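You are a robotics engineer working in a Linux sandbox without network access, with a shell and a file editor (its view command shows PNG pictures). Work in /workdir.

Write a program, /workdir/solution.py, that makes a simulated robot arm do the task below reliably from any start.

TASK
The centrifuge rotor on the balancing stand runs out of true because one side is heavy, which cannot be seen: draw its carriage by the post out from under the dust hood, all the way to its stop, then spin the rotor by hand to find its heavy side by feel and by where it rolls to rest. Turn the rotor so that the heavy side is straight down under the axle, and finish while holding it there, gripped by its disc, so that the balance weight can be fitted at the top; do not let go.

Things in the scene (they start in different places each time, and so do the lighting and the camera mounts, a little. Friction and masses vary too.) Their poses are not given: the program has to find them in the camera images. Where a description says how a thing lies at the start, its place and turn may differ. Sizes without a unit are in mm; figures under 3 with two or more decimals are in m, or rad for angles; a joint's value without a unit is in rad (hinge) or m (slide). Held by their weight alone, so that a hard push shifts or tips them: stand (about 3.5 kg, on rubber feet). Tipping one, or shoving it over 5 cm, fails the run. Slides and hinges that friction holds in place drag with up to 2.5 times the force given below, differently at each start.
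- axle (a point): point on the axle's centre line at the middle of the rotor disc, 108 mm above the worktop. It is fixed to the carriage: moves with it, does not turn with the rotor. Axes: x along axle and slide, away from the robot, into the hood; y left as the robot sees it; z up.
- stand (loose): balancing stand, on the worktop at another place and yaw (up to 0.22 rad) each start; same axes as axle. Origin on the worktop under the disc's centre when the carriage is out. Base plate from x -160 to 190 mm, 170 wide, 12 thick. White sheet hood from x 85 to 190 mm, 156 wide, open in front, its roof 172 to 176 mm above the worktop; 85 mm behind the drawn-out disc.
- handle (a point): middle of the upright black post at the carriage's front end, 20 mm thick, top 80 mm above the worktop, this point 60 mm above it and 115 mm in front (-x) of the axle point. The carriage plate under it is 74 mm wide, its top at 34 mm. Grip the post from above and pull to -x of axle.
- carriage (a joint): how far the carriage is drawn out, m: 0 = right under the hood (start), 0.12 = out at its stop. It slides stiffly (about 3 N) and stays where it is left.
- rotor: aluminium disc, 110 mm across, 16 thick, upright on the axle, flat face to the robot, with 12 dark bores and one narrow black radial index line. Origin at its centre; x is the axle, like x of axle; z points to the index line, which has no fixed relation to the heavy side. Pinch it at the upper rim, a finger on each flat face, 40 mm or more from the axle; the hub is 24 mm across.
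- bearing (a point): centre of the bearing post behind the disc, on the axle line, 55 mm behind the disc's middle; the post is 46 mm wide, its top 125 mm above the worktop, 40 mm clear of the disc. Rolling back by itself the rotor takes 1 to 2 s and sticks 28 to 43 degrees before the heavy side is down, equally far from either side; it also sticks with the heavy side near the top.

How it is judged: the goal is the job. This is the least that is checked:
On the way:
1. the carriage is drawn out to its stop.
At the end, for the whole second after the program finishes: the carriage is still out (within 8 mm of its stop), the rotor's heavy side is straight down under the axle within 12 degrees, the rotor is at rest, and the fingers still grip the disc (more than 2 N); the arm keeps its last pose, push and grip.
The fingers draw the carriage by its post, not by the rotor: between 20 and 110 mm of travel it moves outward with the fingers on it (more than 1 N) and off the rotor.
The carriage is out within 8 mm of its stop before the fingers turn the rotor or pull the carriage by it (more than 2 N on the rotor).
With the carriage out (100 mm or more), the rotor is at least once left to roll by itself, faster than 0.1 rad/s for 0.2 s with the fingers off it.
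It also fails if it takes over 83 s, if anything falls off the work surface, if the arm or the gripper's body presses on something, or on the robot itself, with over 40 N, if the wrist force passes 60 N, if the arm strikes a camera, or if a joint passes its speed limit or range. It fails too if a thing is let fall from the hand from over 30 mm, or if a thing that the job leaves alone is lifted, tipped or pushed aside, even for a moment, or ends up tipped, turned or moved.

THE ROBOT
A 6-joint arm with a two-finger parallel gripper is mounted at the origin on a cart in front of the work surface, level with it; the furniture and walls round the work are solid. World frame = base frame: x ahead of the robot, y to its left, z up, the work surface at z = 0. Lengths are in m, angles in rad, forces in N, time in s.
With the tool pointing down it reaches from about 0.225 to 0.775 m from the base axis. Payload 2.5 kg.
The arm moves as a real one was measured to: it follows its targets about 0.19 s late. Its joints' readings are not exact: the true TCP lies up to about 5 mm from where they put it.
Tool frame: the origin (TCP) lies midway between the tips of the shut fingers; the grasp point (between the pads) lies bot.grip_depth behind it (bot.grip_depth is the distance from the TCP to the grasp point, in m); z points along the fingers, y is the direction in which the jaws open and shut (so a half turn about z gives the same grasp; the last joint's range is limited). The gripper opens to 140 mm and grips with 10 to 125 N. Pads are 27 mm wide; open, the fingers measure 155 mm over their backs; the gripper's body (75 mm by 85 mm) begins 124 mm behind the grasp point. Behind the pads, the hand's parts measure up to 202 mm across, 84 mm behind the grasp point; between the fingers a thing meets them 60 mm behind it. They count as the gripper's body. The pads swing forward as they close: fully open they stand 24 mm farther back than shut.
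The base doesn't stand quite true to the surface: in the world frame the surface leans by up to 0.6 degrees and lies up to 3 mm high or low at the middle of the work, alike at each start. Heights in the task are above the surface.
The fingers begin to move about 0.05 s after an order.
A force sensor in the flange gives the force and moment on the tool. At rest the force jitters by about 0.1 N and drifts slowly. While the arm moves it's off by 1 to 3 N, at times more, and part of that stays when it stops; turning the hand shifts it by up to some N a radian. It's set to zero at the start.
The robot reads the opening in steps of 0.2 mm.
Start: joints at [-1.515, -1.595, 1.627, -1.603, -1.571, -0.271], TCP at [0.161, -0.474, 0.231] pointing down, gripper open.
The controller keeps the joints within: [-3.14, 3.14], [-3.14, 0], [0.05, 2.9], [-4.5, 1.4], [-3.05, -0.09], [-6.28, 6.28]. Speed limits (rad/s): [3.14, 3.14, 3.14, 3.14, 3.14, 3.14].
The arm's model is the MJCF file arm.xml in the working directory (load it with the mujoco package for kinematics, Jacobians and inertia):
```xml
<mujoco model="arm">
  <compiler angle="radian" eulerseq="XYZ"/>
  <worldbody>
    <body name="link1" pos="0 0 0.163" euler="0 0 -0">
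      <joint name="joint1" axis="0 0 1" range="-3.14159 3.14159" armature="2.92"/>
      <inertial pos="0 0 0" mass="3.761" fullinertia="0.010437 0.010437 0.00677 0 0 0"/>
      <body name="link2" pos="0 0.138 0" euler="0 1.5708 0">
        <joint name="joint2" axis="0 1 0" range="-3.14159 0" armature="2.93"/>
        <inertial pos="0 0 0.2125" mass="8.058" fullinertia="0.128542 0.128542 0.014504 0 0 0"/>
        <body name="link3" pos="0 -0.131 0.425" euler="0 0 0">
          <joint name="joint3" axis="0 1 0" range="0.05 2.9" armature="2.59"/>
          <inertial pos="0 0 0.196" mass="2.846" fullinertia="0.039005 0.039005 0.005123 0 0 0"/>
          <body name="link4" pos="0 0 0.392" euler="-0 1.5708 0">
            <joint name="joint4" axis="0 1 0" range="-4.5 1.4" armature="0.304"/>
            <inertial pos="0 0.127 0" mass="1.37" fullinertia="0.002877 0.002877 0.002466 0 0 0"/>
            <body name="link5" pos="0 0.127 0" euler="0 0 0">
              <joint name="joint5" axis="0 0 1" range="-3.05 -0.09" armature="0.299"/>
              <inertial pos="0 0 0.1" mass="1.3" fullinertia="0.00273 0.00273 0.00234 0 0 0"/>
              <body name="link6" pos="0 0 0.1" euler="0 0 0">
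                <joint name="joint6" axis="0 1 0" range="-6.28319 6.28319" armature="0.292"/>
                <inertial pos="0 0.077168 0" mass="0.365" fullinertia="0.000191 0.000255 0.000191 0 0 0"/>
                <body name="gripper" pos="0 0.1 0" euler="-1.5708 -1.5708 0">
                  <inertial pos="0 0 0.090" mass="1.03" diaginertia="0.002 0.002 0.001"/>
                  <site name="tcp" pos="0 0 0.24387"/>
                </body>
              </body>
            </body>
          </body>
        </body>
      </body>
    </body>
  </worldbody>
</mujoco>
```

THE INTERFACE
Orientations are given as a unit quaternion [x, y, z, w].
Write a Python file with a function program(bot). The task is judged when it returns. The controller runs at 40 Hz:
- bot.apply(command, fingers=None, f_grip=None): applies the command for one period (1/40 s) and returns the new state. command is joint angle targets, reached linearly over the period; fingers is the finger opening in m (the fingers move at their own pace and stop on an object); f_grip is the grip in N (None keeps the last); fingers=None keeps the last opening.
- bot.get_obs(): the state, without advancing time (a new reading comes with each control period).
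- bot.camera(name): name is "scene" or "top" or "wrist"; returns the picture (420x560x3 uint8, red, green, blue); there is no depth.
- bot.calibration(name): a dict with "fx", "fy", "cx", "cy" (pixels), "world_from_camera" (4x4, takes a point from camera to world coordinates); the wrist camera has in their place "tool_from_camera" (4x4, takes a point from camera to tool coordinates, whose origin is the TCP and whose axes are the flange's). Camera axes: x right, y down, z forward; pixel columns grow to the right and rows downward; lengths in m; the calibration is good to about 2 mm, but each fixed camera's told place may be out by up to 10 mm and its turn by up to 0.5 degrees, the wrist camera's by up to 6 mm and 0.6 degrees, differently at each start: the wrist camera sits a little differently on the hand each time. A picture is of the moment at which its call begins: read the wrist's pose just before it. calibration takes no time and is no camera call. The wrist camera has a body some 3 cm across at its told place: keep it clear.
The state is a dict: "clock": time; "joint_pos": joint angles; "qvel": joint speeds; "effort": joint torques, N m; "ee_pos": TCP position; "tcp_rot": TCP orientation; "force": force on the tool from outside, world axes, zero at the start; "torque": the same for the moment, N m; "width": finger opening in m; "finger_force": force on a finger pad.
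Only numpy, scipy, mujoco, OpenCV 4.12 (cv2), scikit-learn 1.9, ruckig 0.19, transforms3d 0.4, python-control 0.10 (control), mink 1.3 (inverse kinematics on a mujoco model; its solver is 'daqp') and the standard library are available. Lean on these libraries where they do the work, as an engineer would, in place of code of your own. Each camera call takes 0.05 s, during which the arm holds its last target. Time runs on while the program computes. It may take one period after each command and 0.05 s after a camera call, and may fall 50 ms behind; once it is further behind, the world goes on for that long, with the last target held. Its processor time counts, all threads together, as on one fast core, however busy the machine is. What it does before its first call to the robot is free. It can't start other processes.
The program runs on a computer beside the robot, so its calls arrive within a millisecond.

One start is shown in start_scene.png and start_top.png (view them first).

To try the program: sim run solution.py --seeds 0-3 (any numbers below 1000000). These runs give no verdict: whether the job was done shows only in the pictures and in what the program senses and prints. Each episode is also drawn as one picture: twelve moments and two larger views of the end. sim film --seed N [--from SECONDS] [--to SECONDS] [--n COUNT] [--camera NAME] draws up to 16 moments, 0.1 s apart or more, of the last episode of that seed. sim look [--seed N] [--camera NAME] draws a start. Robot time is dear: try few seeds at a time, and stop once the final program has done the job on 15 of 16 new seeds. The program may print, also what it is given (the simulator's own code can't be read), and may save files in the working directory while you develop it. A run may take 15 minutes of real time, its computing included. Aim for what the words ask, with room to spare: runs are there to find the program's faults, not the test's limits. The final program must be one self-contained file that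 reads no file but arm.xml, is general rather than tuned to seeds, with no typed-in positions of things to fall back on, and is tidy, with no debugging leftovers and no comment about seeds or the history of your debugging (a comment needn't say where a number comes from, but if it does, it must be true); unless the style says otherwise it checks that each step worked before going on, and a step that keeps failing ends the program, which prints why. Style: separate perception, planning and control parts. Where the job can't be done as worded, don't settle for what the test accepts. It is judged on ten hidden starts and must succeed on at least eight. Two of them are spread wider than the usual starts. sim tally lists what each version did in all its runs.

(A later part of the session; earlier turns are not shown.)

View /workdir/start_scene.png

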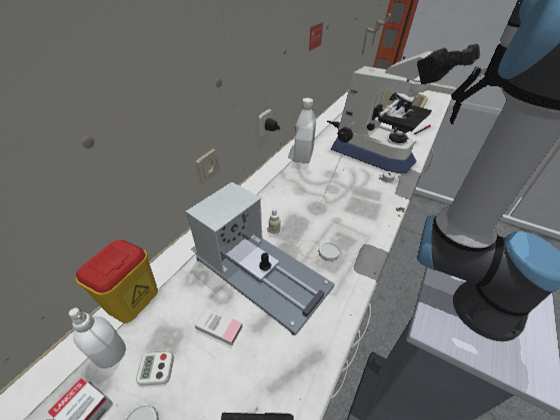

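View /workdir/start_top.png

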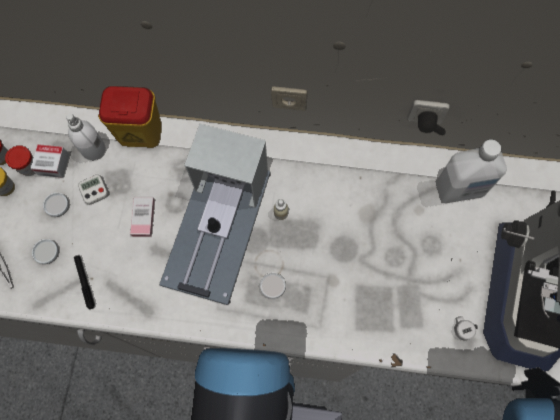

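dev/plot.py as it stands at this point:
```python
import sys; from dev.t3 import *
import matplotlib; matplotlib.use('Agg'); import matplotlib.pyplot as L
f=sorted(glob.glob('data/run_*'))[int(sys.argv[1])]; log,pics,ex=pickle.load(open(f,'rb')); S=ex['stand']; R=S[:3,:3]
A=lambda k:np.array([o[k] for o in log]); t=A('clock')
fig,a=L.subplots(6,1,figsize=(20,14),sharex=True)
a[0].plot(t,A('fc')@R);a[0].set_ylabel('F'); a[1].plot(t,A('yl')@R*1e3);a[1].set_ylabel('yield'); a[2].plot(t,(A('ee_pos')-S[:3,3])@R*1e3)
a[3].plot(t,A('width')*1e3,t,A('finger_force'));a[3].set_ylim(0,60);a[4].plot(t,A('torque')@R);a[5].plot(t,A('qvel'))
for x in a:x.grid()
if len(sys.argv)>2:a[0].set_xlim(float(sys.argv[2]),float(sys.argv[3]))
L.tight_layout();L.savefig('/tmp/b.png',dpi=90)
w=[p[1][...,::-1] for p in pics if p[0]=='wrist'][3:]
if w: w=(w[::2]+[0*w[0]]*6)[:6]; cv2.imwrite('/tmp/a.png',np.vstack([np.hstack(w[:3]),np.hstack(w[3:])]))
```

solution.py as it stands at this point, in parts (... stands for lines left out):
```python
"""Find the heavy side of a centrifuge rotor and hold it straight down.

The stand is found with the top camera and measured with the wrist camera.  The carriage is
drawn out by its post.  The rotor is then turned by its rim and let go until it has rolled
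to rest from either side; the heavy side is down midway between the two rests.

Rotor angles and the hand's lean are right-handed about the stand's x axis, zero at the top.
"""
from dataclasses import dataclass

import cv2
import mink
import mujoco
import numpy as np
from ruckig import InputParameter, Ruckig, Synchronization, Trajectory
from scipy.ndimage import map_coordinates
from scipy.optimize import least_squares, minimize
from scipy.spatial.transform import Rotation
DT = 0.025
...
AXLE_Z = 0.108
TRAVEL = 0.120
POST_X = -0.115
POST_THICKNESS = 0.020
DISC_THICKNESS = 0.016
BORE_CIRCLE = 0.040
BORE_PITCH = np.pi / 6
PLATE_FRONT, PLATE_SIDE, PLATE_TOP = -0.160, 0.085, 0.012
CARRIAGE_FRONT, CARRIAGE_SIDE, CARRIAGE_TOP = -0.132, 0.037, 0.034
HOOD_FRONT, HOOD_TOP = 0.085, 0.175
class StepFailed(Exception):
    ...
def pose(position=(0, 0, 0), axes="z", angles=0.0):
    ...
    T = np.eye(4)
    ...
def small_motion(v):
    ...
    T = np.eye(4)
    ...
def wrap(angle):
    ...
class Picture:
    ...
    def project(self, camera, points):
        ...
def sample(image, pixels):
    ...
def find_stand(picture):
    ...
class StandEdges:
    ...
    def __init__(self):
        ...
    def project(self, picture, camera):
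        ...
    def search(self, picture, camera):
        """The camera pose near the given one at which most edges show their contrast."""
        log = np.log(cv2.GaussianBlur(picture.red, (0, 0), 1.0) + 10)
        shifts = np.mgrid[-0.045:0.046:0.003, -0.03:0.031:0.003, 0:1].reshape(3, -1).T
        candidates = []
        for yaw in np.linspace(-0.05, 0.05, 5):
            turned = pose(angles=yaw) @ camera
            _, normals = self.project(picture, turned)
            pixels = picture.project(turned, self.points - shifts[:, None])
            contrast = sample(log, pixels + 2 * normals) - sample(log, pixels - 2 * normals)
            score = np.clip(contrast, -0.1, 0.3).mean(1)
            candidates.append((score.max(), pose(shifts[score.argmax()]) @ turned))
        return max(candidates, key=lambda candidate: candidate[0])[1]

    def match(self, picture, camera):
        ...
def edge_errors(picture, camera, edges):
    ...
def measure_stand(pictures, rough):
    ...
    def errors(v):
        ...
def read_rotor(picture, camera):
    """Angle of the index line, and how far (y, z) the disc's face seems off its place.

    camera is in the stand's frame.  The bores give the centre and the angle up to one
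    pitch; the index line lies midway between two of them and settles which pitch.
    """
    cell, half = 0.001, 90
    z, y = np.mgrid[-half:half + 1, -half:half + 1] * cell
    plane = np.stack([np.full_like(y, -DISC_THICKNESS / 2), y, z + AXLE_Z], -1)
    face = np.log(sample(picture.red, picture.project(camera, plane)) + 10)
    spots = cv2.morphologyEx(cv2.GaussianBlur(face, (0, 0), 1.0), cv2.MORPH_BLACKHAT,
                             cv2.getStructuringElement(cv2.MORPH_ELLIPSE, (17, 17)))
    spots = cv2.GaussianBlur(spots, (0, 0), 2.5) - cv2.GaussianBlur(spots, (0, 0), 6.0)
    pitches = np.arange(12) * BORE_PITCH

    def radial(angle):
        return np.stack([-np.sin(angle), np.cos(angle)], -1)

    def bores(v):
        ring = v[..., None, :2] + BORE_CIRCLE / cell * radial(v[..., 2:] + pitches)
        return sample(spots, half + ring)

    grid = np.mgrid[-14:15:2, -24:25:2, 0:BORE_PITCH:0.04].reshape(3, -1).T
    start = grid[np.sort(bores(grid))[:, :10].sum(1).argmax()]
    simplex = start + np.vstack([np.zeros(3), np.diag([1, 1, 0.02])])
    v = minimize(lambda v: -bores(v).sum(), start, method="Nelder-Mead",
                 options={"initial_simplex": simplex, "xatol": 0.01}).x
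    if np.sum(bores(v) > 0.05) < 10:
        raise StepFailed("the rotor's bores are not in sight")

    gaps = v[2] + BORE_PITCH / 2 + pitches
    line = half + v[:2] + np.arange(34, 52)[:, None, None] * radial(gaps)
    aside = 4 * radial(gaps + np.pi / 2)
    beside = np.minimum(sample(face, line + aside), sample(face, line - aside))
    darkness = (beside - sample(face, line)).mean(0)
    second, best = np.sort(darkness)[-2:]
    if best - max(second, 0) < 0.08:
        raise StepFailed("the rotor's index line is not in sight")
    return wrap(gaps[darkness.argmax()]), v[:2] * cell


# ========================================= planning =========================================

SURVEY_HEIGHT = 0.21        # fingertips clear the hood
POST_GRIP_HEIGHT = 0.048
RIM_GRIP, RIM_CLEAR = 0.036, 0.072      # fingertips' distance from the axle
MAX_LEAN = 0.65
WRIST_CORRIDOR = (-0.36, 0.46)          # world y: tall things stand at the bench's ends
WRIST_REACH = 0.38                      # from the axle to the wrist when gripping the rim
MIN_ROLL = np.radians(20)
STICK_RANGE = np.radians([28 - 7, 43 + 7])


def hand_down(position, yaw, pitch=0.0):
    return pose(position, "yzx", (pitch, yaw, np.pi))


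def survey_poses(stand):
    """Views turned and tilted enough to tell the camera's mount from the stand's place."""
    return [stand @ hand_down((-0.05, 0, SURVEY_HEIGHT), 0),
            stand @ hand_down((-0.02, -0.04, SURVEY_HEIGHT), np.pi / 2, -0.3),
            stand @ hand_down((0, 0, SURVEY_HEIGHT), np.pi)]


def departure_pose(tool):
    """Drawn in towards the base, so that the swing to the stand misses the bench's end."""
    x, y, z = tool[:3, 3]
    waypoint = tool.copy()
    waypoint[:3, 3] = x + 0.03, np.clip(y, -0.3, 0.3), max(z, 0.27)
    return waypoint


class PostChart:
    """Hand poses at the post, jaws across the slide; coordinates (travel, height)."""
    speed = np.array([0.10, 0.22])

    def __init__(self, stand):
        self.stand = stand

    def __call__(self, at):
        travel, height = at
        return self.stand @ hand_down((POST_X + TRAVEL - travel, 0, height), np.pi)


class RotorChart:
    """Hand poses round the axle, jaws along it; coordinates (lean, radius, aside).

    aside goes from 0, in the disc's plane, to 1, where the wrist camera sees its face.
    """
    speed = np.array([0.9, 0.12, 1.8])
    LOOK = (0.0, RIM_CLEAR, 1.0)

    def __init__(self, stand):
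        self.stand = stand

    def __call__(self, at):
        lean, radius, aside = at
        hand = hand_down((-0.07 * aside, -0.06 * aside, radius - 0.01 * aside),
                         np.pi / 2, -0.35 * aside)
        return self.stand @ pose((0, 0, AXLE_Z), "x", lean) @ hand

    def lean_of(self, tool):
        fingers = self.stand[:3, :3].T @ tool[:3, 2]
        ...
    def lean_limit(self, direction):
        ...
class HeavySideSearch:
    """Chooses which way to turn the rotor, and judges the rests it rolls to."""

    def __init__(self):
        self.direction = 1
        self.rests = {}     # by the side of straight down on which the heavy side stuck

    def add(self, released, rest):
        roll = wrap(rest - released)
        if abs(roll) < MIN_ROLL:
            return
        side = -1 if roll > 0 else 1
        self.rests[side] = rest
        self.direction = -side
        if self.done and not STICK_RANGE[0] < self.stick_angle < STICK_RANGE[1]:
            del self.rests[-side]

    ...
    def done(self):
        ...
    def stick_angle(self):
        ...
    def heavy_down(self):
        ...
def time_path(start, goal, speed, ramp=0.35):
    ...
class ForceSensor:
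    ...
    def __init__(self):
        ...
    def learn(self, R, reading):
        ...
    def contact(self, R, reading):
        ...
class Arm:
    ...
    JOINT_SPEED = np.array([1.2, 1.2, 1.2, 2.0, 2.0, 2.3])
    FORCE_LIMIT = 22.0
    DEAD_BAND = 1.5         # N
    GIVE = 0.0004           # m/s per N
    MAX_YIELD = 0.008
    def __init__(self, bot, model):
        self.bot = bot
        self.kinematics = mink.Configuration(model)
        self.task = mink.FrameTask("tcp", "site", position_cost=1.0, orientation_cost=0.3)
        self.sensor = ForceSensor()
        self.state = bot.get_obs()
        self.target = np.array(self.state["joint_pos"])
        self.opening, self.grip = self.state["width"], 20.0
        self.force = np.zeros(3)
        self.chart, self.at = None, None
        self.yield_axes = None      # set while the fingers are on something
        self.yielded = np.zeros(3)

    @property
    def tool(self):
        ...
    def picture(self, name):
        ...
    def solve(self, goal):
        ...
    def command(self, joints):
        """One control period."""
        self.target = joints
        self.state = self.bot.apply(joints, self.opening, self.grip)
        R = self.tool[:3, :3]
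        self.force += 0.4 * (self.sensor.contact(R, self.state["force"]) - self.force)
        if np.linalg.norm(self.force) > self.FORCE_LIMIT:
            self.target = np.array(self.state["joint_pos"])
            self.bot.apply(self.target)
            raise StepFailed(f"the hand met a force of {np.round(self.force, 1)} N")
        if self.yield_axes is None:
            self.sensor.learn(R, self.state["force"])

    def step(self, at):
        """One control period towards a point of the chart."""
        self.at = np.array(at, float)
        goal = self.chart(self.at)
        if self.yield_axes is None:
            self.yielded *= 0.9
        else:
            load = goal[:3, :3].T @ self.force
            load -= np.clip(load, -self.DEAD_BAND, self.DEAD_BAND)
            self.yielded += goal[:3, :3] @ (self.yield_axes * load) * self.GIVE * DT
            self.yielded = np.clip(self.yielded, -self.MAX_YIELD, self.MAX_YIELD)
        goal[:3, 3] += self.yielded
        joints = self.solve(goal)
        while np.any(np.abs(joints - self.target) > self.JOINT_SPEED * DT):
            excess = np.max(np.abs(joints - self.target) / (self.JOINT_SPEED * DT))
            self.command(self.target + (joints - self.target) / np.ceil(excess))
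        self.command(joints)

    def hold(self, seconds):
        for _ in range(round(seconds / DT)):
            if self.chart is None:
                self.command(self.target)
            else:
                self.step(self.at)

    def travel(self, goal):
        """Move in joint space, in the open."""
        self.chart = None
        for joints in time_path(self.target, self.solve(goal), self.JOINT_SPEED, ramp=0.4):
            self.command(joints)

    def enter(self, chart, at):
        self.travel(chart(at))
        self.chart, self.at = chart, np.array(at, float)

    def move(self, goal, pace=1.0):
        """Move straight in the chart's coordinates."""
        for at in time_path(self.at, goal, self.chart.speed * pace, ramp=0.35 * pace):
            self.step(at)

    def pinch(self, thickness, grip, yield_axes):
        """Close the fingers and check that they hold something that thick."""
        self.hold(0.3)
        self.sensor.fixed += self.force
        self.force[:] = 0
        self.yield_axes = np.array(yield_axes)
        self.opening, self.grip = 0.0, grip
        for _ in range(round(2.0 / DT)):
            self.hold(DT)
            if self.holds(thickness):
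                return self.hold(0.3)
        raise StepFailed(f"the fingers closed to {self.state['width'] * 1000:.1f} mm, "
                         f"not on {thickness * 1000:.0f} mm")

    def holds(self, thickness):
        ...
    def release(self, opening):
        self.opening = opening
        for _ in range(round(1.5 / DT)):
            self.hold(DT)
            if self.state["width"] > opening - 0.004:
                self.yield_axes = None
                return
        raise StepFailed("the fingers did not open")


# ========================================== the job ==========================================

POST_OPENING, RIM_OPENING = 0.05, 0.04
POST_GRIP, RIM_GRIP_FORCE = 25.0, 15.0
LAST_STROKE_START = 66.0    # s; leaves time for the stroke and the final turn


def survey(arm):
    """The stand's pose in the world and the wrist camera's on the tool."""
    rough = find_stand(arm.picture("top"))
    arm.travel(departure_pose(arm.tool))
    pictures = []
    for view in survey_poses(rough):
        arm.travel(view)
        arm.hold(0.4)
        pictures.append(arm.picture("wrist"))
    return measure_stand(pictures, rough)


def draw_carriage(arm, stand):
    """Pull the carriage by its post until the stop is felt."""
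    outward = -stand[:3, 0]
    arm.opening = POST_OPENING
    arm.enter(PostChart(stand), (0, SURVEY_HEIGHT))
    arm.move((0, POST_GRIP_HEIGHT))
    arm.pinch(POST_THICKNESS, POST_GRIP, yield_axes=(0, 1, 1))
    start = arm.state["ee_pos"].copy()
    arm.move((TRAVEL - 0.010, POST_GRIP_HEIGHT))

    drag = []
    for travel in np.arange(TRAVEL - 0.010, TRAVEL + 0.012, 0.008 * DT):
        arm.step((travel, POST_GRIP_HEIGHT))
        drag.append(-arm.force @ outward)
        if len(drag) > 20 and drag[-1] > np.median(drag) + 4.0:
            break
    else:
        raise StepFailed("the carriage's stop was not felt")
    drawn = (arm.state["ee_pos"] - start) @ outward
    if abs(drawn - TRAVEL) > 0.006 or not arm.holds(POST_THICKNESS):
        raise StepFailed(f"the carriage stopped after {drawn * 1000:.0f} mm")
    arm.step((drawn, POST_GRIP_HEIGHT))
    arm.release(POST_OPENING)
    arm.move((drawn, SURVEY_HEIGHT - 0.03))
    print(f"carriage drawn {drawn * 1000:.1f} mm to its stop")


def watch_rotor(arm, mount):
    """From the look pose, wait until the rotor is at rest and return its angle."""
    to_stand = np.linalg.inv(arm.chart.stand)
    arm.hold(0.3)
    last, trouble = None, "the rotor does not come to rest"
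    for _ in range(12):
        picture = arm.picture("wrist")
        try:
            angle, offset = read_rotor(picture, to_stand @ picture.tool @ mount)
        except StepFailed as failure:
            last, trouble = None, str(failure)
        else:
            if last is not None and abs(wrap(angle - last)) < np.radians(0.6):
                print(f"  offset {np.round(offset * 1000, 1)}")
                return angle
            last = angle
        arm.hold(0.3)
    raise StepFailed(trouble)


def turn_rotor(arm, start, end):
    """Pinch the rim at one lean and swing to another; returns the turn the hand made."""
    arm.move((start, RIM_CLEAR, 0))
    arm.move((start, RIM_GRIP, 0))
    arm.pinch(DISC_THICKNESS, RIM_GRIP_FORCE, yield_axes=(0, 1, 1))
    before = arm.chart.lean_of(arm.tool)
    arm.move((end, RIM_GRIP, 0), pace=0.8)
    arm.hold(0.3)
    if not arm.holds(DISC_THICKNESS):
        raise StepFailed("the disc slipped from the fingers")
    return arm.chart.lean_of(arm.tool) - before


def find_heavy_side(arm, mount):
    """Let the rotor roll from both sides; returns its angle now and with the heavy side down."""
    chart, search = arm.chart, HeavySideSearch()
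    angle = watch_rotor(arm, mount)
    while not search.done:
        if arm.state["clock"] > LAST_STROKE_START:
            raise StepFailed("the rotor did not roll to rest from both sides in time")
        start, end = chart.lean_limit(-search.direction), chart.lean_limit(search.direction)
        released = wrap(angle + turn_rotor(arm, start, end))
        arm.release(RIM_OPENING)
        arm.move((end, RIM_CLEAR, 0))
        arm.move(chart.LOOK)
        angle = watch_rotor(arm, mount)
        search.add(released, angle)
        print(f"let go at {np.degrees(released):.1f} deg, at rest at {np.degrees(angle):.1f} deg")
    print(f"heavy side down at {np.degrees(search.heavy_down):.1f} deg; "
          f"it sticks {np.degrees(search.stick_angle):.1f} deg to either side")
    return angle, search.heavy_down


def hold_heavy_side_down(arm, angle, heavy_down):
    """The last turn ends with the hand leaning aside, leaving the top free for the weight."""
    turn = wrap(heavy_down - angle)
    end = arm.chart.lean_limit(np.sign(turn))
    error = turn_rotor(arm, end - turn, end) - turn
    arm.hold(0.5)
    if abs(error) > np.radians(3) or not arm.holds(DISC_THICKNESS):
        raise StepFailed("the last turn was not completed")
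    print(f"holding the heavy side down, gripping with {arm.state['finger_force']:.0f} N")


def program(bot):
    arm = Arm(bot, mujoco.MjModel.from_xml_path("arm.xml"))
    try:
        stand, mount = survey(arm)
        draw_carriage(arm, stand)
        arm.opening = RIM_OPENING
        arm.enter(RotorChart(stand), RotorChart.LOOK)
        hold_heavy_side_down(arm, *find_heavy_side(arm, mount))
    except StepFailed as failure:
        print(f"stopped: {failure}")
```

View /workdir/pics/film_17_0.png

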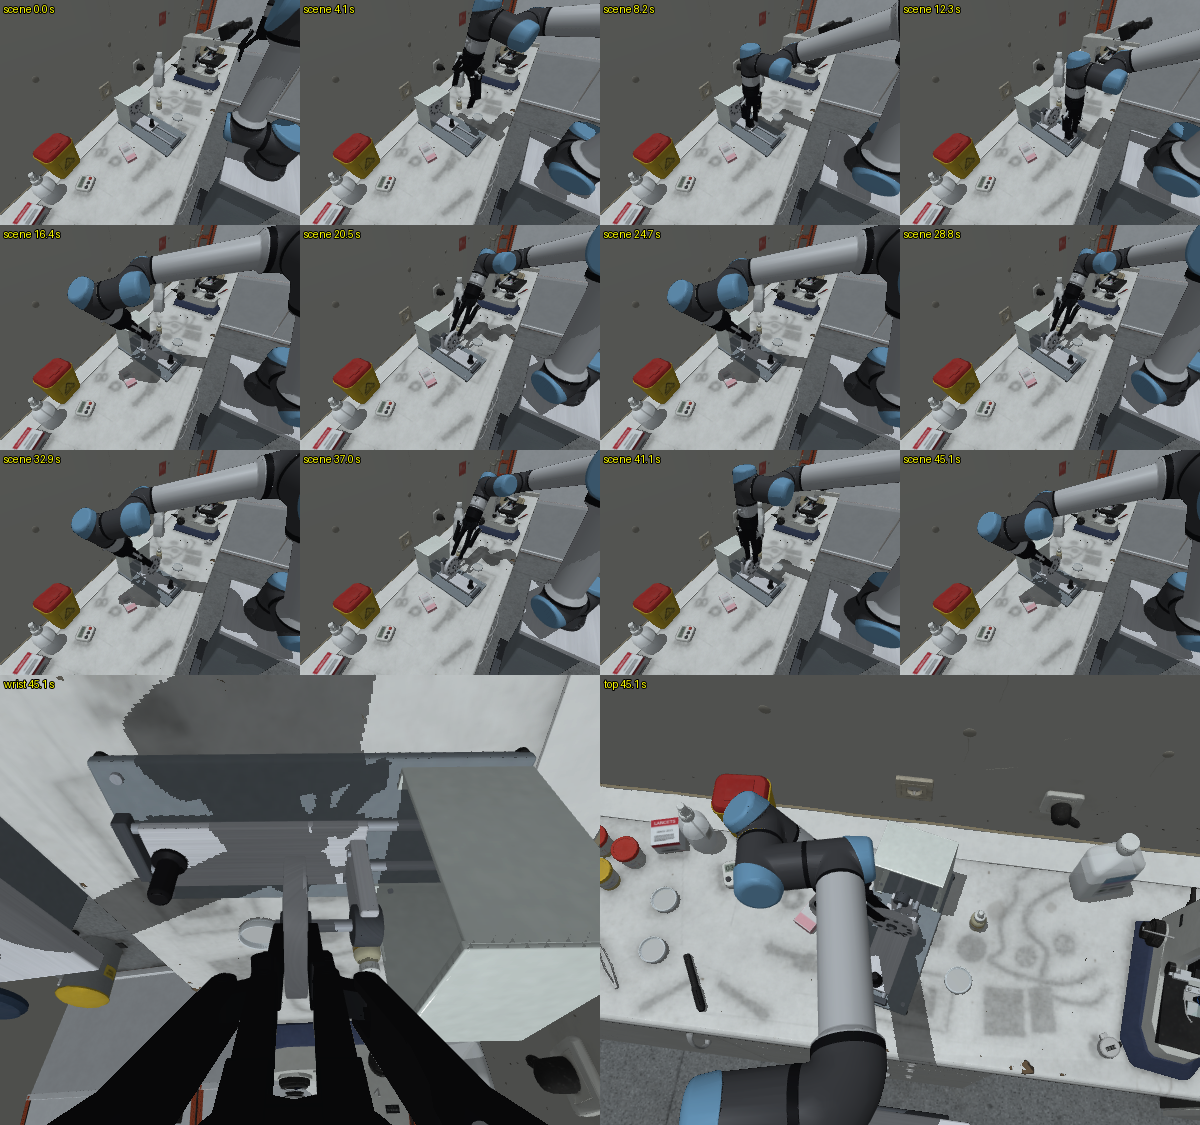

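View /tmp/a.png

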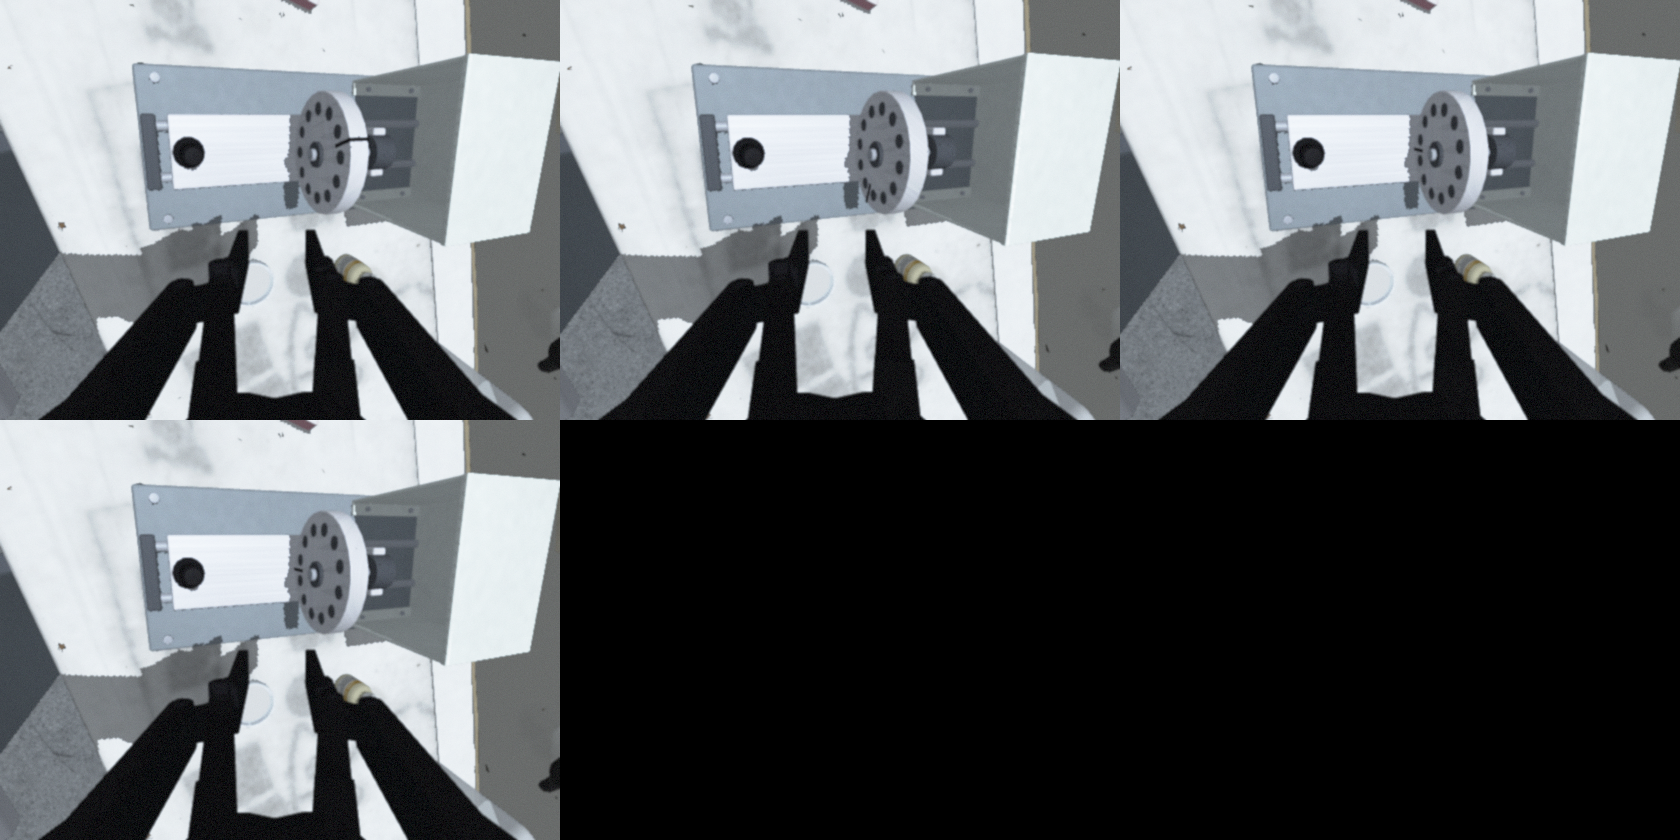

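```bash
cd /workdir; cat > dev/feel.py <<'E'
import sys; from dev.t3 import *
import matplotlib; matplotlib.use('Agg'); import matplotlib.pyplot as L
from scipy.ndimage import uniform_filter1d as uf
fs=sorted(glob.glob('data/run_*'))[-int(sys.argv[1]):]
fig,a=L.subplots(2*len(fs),1,figsize=(20,6*len(fs)))
for k,f in enumerate(fs):
    log,pics,ex=pickle.load(open(f,'rb')); S=ex['stand']
    A=lambda k:np.array([o[k] for o in log]); t=A('clock'); R=Rotation.from_quat(A('tcp_rot')).as_matrix(); F=A('force');M=A('torque'); touch=A('touch')
    def sk(v): return np.array([[0,-v[2],v[1]],[v[2],0,-v[0]],[-v[1],v[0],0]])
    XF=np.concatenate([R,np.tile(np.eye(3),(len(R),1,1))],2); XM=np.concatenate([XF,sk([0,0,1])@R],2)
    fit=lambda X,Y:Y-X@np.linalg.lstsq(X[~touch].reshape(-1,X.shape[2]),Y[~touch].ravel(),rcond=None)[0]
    F=fit(XF,F);M=fit(XM,M); ax=S[:3,:3]@[0,0,.108]+S[:3,3]
    print(F[~touch].std(0),M[~touch].std(0))
    fl=A('ee_pos')-R[:,:,2]*.24387
    tau=(M+np.cross(fl-ax,F))@S[:3,0]
    a[2*k].plot(t,tau,lw=.4);a[2*k].plot(t,uf(tau,20));a[2*k].plot(t,touch*.3);a[2*k].grid();a[2*k].set_ylim(-.8,.8)
    a[2*k+1].plot(t,M@S[:3,0]);a[2*k+1].plot(t,-np.cross(fl-ax,F)@S[:3,0]);a[2*k+1].grid()
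L.tight_layout();L.savefig('/tmp/b.png',dpi=90)
E
dev/py dev/feel.py 1
```

View /tmp/b.png

```text
[0.55 0.58 0.48] [0.07 0.05 0.07]
```

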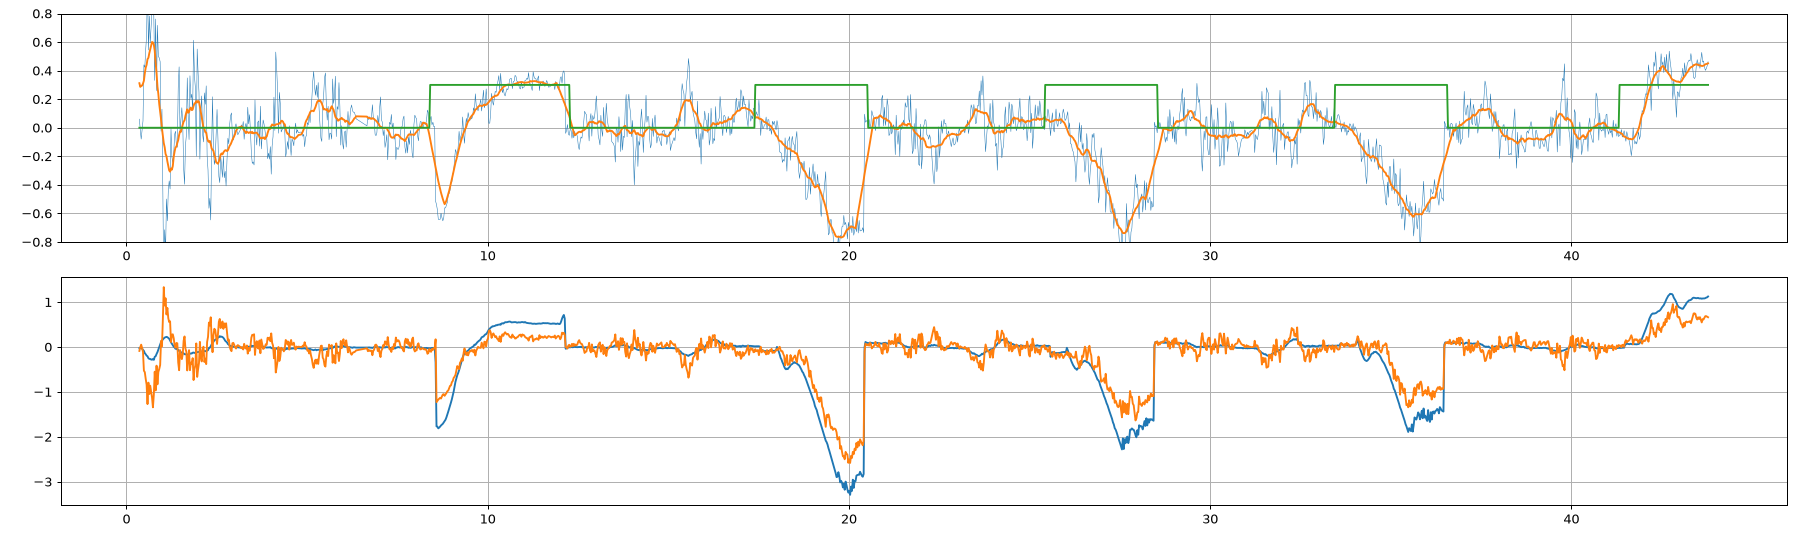

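```bash
cd /workdir; sed -i 's/\*.24387/*float(sys.argv[2])/' dev/feel.py; dev/py dev/feel.py 1 .34387
```

View /tmp/b.png

```text
[0.55 0.58 0.48] [0.07 0.05 0.07]
```

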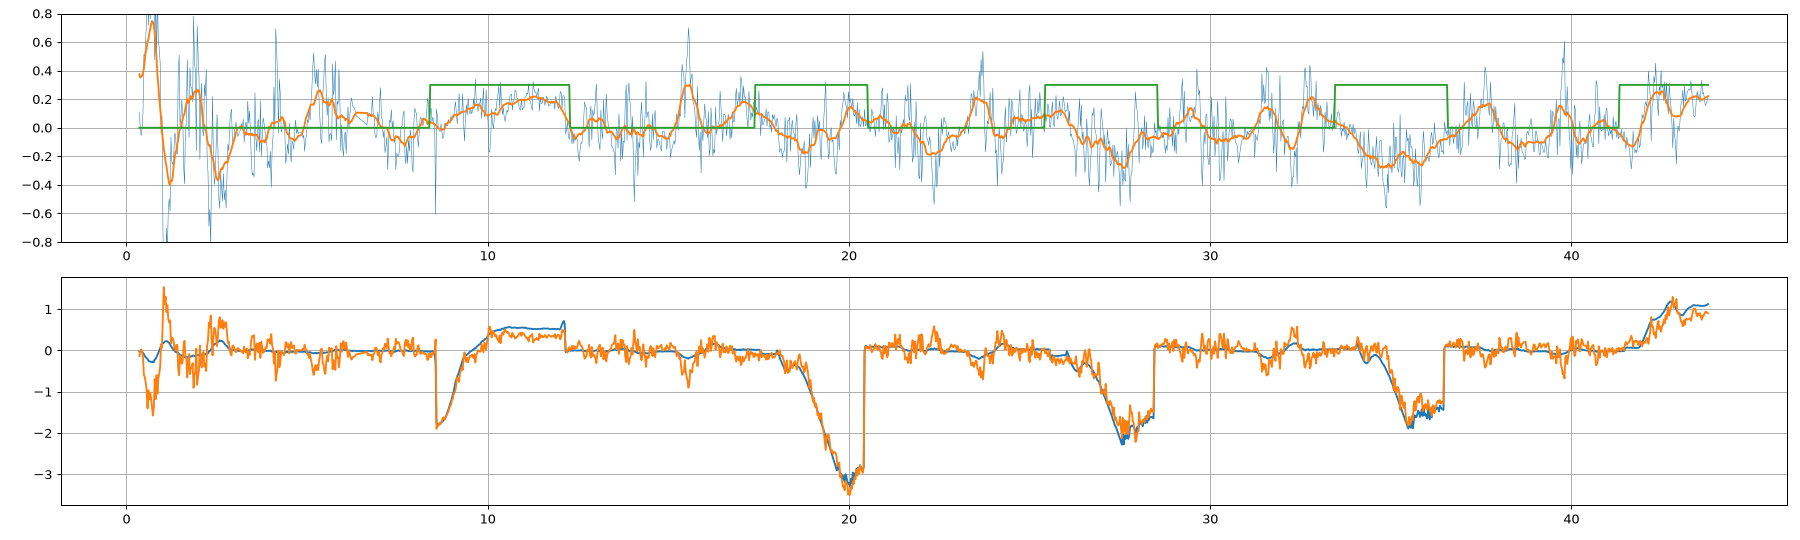

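```bash
cd /workdir; cat > /tmp/ed.py <<'E'
s=open('solution.py').read()
def rep(a,b):
    global s
    assert s.count(a)==1,a
    s=s.replace(a,b)
rep('''drawn out by its post.  The rotor is then turned by its rim and let go until it has rolled
to rest from either side; the heavy side is down midway between the two rests.
''','''drawn out by its post.  The rotor is then turned by its rim, weighed in the hand and let go,
until it has rolled to rest from either side.  The felt torque and the roll tell which side
is heavy; the heavy side is down midway between the two rests.
''')
rep("np.mgrid[-0.045:0.046:0.003, -0.03:0.031:0.003, 0:1]","np.mgrid[-0.06:0.061:0.003, -0.036:0.037:0.003, 0:1]")
rep('''    """Angle of the index line, and how far (y, z) the disc's face seems off its place.

    camera is in the stand's frame.  The bores give the centre and the angle up to one
    pitch; the index line lies midway between two of them and settles which pitch.
''','''    """Angle of the index line, from a camera whose pose is given in the stand's frame.

    The bores give the centre and the angle up to one pitch; the index line lies midway
    between two of them and settles which pitch.
''')
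rep('''        raise StepFailed("the rotor's bores are not in sight")
''','''        raise StepFailed("the rotor's bores are not in sight")
    if np.any(np.abs(v[:2]) * cell > (0.008, 0.014)):
        raise StepFailed("the rotor is not where the drawn-out carriage should hold it")
''')
rep("return wrap(gaps[darkness.argmax()]), v[:2] * cell","return wrap(gaps[darkness.argmax()])")
rep('''STICK_RANGE =''','''CLEAR_TORQUE = 0.04                     # N m; less than this cannot be told from noise
STICK_RANGE =''')
rep('''def survey_poses(stand):''','''def survey_poses(stand, height):''')
rep('''(-0.05, 0, SURVEY_HEIGHT)''','''(-0.05, 0, height)''')
rep('''(-0.02, -0.04, SURVEY_HEIGHT)''','''(-0.02, -0.04, height)''')
rep('''(0, 0, SURVEY_HEIGHT), np.pi)]''','''(0, 0, height), np.pi)]''')
rep("x + 0.03, np.clip","x, np.clip")
rep('''    def __init__(self, stand):
        self.stand = stand

    def __call__(self, at):
        lean, radius''','''    def __init__(self, stand):
        self.stand = stand
        self.axle = stand @ pose((0, 0, AXLE_Z))

    def __call__(self, at):
        lean, radius''')
rep('''        return self.stand @ pose((0, 0, AXLE_Z), "x", lean) @ hand
''','''        return self.axle @ pose(axes="x", angles=lean) @ hand

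    def correct_axle(self, turn, yielded):
        """Move the axle to where a turn would have needed no yielding of the hand."""
        swing = np.eye(2) - pose(axes="x", angles=turn)[1:3, 1:3]
        error = np.linalg.solve(swing, (self.axle[:3, :3].T @ yielded)[1:])
        self.axle = self.axle @ pose((0, *np.clip(error, -0.004, 0.004)))
''')
rep('''    def add(self, released, rest):
        roll = wrap(rest - released)
        if abs(roll) < MIN_ROLL:
            return
''','''    def add(self, released, torque, rest):
        """A rest counts if the rotor clearly rolled there, and not against the felt torque."""
        roll = wrap(rest - released)
        if abs(roll) < MIN_ROLL or torque * np.sign(roll) < -CLEAR_TORQUE:
            return
''')
rep('''    def pinch(self, thickness, grip, yield_axes):''','''    def still_wrench(self, seconds):
        """Mean force, and moment about the world's origin, with the arm held still."""
        readings = []
        for _ in range(round(seconds / DT)):
            self.command(self.target)
            readings.append(np.r_[self.state["force"], self.state["torque"]])
        force, moment = np.split(np.mean(readings, axis=0), 2)
        sensor = self.kinematics.get_transform_frame_to_world("link6", "body").as_matrix()[:3, 3]
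        return np.array([force, moment + np.cross(sensor, force)])

    def pinch(self, thickness, grip, yield_axes):''')
rep('''        self.opening = opening
        for _ in range(round(1.5 / DT)):
            self.hold(DT)
''','''        self.opening = opening
        for _ in range(round(1.5 / DT)):
            self.command(self.target)
''')
rep('''    def hold(self, seconds):
        for _ in range(round(seconds / DT)):
            if self.chart is None:
                self.command(self.target)
            else:
                self.step(self.at)

    def travel(self, goal):
        """Move in joint space, in the open."""
        self.chart = None
''','''    def hold(self, seconds):
        """Stay at the chart's point, still yielding."""
        for _ in range(round(seconds / DT)):
            self.step(self.at)

    def freeze(self, seconds):
        """Keep the joint targets."""
        for _ in range(round(seconds / DT)):
            self.command(self.target)

    def travel(self, goal):
        """Move in joint space, in the open."""
''')
rep('''        if np.linalg.norm(self.force) > self.FORCE_LIMIT:
''','''        if np.linalg.norm(self.force) > self.FORCE_LIMIT and not self.backing_off:
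''')
rep('''        if self.yield_axes is None:
            self.sensor.learn''','''        if self.yield_axes is None and not self.backing_off:
            self.sensor.learn''')
rep('''        self.yielded = np.zeros(3)
''','''        self.yielded = np.zeros(3)
        self.backing_off = False
''')
rep('''        raise StepFailed("the fingers did not open")
''','''        raise StepFailed("the fingers did not open")

    def back_off(self, opening, goal):
        """After a failure: let go and withdraw, even if a contact force is still there."""
        self.backing_off = True
        self.release(opening)
        self.move(goal, pace=0.5)
        self.backing_off = False
''')
i=s.index("# ========================================== the job")
s=s[:i]+'''# ========================================== the job ==========================================

POST_OPENING, RIM_OPENING = 0.05, 0.04
POST_GRIP_FORCE, RIM_GRIP_FORCE = 25.0, 20.0
STOP_FORCE = 4.0            # N above the slide's drag
LAST_STROKE_START = 64.0    # s; leaves time for that stroke and the last turn
TRIES = 3


def keep_trying(name, step, recover=lambda: None):
    """Run step(attempt) until it works, recovering in between; give up after a few tries."""
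    for attempt in range(TRIES):
        try:
            return step(attempt)
        except StepFailed as failure:
            print(f"{name}: {failure}")
            recover()
    raise StepFailed(f"{name} failed {TRIES} times")


def survey(arm):
    """The stand's pose in the world and the wrist camera's on the tool."""
    rough = keep_trying("finding the stand", lambda _: find_stand(arm.picture("top")))
    arm.travel(departure_pose(arm.tool))

    def measure(attempt):
        pictures = []
        for view in survey_poses(rough, SURVEY_HEIGHT + 0.03 * attempt):
            arm.travel(view)
            arm.freeze(0.4)
            pictures.append(arm.picture("wrist"))
        return measure_stand(pictures, rough)

    return keep_trying("measuring the stand", measure)


def draw_carriage(arm, stand):
    """Pull the carriage by its post until the stop is felt, then lift the hand off."""
    chart = PostChart(stand)

    def pull(_):
        arm.move((arm.at[0], POST_GRIP_HEIGHT))
        arm.pinch(POST_THICKNESS, POST_GRIP_FORCE, yield_axes=(0, 1, 1))
        arm.move((TRAVEL - 0.010, POST_GRIP_HEIGHT))
        drag = []
        for travel in np.arange(TRAVEL - 0.010, TRAVEL + 0.012, 0.008 * DT):
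            arm.step((travel, POST_GRIP_HEIGHT))
            drag.append(arm.force @ stand[:3, 0])
            drawn = chart.travel_of(arm.tool)
            if drawn > TRAVEL - 0.004 and drag[-1] > np.median(drag) + STOP_FORCE:
                break
        else:
            raise StepFailed("the stop was not felt")
        if not arm.holds(POST_THICKNESS):
            raise StepFailed("the post slipped from the fingers")
        arm.step((drawn, POST_GRIP_HEIGHT))
        return drawn

    def lift_off():
        arm.at[0] = min(chart.travel_of(arm.tool), TRAVEL)
        arm.back_off(POST_OPENING, (arm.at[0], POST_CLEAR_HEIGHT))

    arm.opening = POST_OPENING
    arm.enter(chart, (0, SURVEY_HEIGHT))
    drawn = keep_trying("drawing the carriage", pull, lift_off)
    arm.release(POST_OPENING)
    arm.move((drawn, POST_CLEAR_HEIGHT))
    print(f"carriage drawn {drawn * 1000:.1f} mm to its stop")


def watch_rotor(arm, mount):
    """From the look pose, wait until the rotor is at rest and return its angle."""
    to_stand = np.linalg.inv(arm.chart.stand)

    def read():
        arm.hold(0.3)
        picture = arm.picture("wrist")
        return read_rotor(picture, to_stand @ picture.tool @ mount)

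    def wait_for_rest(attempt):
        arm.move(RotorChart.LOOKS[attempt])
        angle = read()
        for _ in range(8):
            last, angle = angle, read()
            if abs(wrap(angle - last)) < np.radians(0.6):
                return angle
        raise StepFailed("it does not come to rest")

    return keep_trying("reading the rotor", wait_for_rest)


def turn_rotor(arm, start, end):
    """Pinch the rim at one lean and swing to another; returns the turn the hand made."""
    arm.move((start, RIM_CLEAR, 0))
    arm.move((start, RIM_GRIP, 0))
    arm.pinch(DISC_THICKNESS, RIM_GRIP_FORCE, yield_axes=(1, 1, 1))
    before = arm.chart.lean_of(arm.tool)
    arm.move((end, RIM_GRIP, 0), pace=0.7)
    arm.hold(0.4)
    arm.freeze(0.3)
    turn = arm.chart.lean_of(arm.tool) - before
    if not arm.holds(DISC_THICKNESS):
        raise StepFailed("the disc slipped from the fingers")
    if abs(turn - (end - start)) > np.radians(2):
        raise StepFailed("the hand did not complete the turn")
    return turn


def let_roll(arm):
    """Let go of the rim; returns the torque about the axle that the fingers were holding."""
    held = arm.still_wrench(0.35)
    arm.release(RIM_OPENING)
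    force, moment = held - arm.still_wrench(0.35)
    axle = arm.chart.axle
    return (moment - np.cross(axle[:3, 3], force)) @ axle[:3, 0]


def leave_rim(arm):
    arm.back_off(RIM_OPENING, (arm.at[0], RIM_CLEAR, arm.at[2]))


def find_heavy_side(arm, mount):
    """Let the rotor roll from both sides; returns its angle now and with the heavy side down."""
    chart, search = arm.chart, HeavySideSearch()
    angle = watch_rotor(arm, mount)

    def stroke(attempt):
        before = watch_rotor(arm, mount) if attempt else angle
        start, end = chart.lean_limit(-search.direction), chart.lean_limit(search.direction)
        turn = turn_rotor(arm, start, end)
        yielded = arm.yielded.copy()
        torque = let_roll(arm)
        arm.move((end, RIM_CLEAR, 0))
        chart.correct_axle(turn, yielded)
        return wrap(before + turn), torque

    while not search.done:
        if arm.state["clock"] > LAST_STROKE_START:
            raise StepFailed("the rotor did not roll to rest from both sides in time")
        released, torque = keep_trying("turning the rotor", stroke, lambda: leave_rim(arm))
        angle = watch_rotor(arm, mount)
        search.add(released, torque, angle)
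        print(f"let go at {np.degrees(released):.1f} deg, felt {torque:+.2f} N m, "
              f"at rest at {np.degrees(angle):.1f} deg")
    print(f"heavy side down at {np.degrees(search.heavy_down):.1f} deg; "
          f"it sticks {np.degrees(search.stick_angle):.1f} deg to either side")
    return angle, search.heavy_down


def hold_heavy_side_down(arm, mount, angle, heavy_down):
    """The last turn ends with the hand leaning aside, leaving the top free for the weight."""
    def last_turn(attempt):
        turn = wrap(heavy_down - (watch_rotor(arm, mount) if attempt else angle))
        if abs(turn) > STICK_RANGE[1]:
            raise StepFailed("the rotor does not rest where it should")
        end = arm.chart.lean_limit(1 if turn > 0 else -1)
        turn_rotor(arm, end - turn, end)

    keep_trying("the last turn", last_turn, lambda: leave_rim(arm))
    arm.freeze(0.3)
    print(f"holding the heavy side down, gripping with {arm.state['finger_force']:.0f} N")


def program(bot):
    arm = Arm(bot, mujoco.MjModel.from_xml_path("arm.xml"))
    try:
        stand, mount = survey(arm)
        draw_carriage(arm, stand)
        arm.opening = RIM_OPENING
        arm.enter(RotorChart(stand), RotorChart.LOOKS[0])
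        angle, heavy_down = find_heavy_side(arm, mount)
        hold_heavy_side_down(arm, mount, angle, heavy_down)
    except StepFailed as failure:
        print(f"stopped: {failure}")
'''
rep("    LOOK = (0.0, RIM_CLEAR, 1.0)\n","    LOOKS = [(0.0, RIM_CLEAR, 1.0), (-0.3, RIM_CLEAR, 1.0), (-0.15, RIM_CLEAR + 0.02, 1.15)]\n")
rep("POST_GRIP_HEIGHT = 0.048\n","POST_GRIP_HEIGHT, POST_CLEAR_HEIGHT = 0.048, 0.18\n")
rep('''(POST_X + TRAVEL - travel, 0, height), np.pi)
''','''(POST_X + TRAVEL - travel, 0, height), np.pi)

    def travel_of(self, tool):
        return POST_X + TRAVEL - (tool[:3, 3] - self.stand[:3, 3]) @ self.stand[:3, 0]
''')
open('solution.py','w').write(s)
E
python /tmp/ed.py
cat > dev/after.py <<'E'

_hh=hold_heavy_side_down
def hold_heavy_side_down(arm,mount,angle,down):
    _hh(arm,mount,angle,down); EX['down']=down
def after(arm):
    if 'down' not in EX: return
    print('END t=%.1f'%arm.state['clock'],'axle corr',np.round((np.linalg.inv(arm.chart.stand)@arm.chart.axle)[:3,3]*1e3,1))
    arm.freeze(1.0); arm.release(RIM_OPENING); arm.move((arm.at[0],RIM_CLEAR,0))
    print('CHECK final error deg %.1f'%np.degrees(wrap(watch_rotor(arm,EX['mount'])-EX['down'])))
E
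dev/go 1,2,11 dev/after.py; dev/py dev/plot.py -1
```

View /tmp/b.png

```text
seed 1: ran (53.96 s, 0.76 s of it while the program computed)
  peaks (forces smoothed over 0.04 s; joint_speed as a share of its limit): {'wrist_N': 14.11, 'joint_speed': 0.71}
  printed:
    carriage drawn 120.4 mm to its stop
    let go at -142.5 deg, felt +0.00 N m, at rest at -58.5 deg
    let go at 15.9 deg, felt -0.20 N m, at rest at 3.2 deg
    let go at 77.7 deg, felt -0.20 N m, at rest at 3.2 deg
    heavy side down at -27.6 deg; it sticks 30.9 deg to either side
    holding the heavy side down, gripping with 24 N
    END t=48.8 axle corr [  0.   -2.  109.7]
    CHECK final error deg -0.1
seed 2: ran (54.33 s, 0.93 s of it while the program computed)
  peaks (forces smoothed over 0.04 s; joint_speed as a share of its limit): {'wrist_N': 12.36, 'joint_speed': 0.72}
  printed:
    carriage drawn 120.5 mm to its stop
    let go at -23.6 deg, felt -0.04 N m, at rest at 44.3 deg
    let go at 113.3 deg, felt -0.09 N m, at rest at 112.9 deg
    let go at -178.1 deg, felt -0.05 N m, at rest at 120.5 deg
    heavy side down at 82.4 deg; it sticks 38.1 deg to either side
    holding the heavy side down, gripping with 26 N
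    END t=48.7 axle corr [ -0.   -0.4 107.8]
    CHECK final error deg 0.2
seed 11: ran (54.7 s, 0.75 s of it while the program computed)
  peaks (forces smoothed over 0.04 s; joint_speed as a share of its limit): {'wrist_N': 12.63, 'joint_speed': 0.72}
  printed:
    carriage drawn 120.4 mm to its stop
    let go at 31.8 deg, felt +0.03 N m, at rest at 114.4 deg
    let go at -171.1 deg, felt -0.20 N m, at rest at -170.9 deg
    let go at -96.4 deg, felt -0.21 N m, at rest at -165.8 deg
    heavy side down at 154.3 deg; it sticks 39.9 deg to either side
    holding the heavy side down, gripping with 23 N
    END t=49.2 axle corr [  0.   -0.9 110.8]
    CHECK final error deg -0.1
seed 1 drawn, picture: /workdir/pics/film_20_1.png
seed 2 drawn, picture: /workdir/pics/film_20_2.png
seed 11 drawn, picture: /workdir/pics/film_20_11.png
3 run
```

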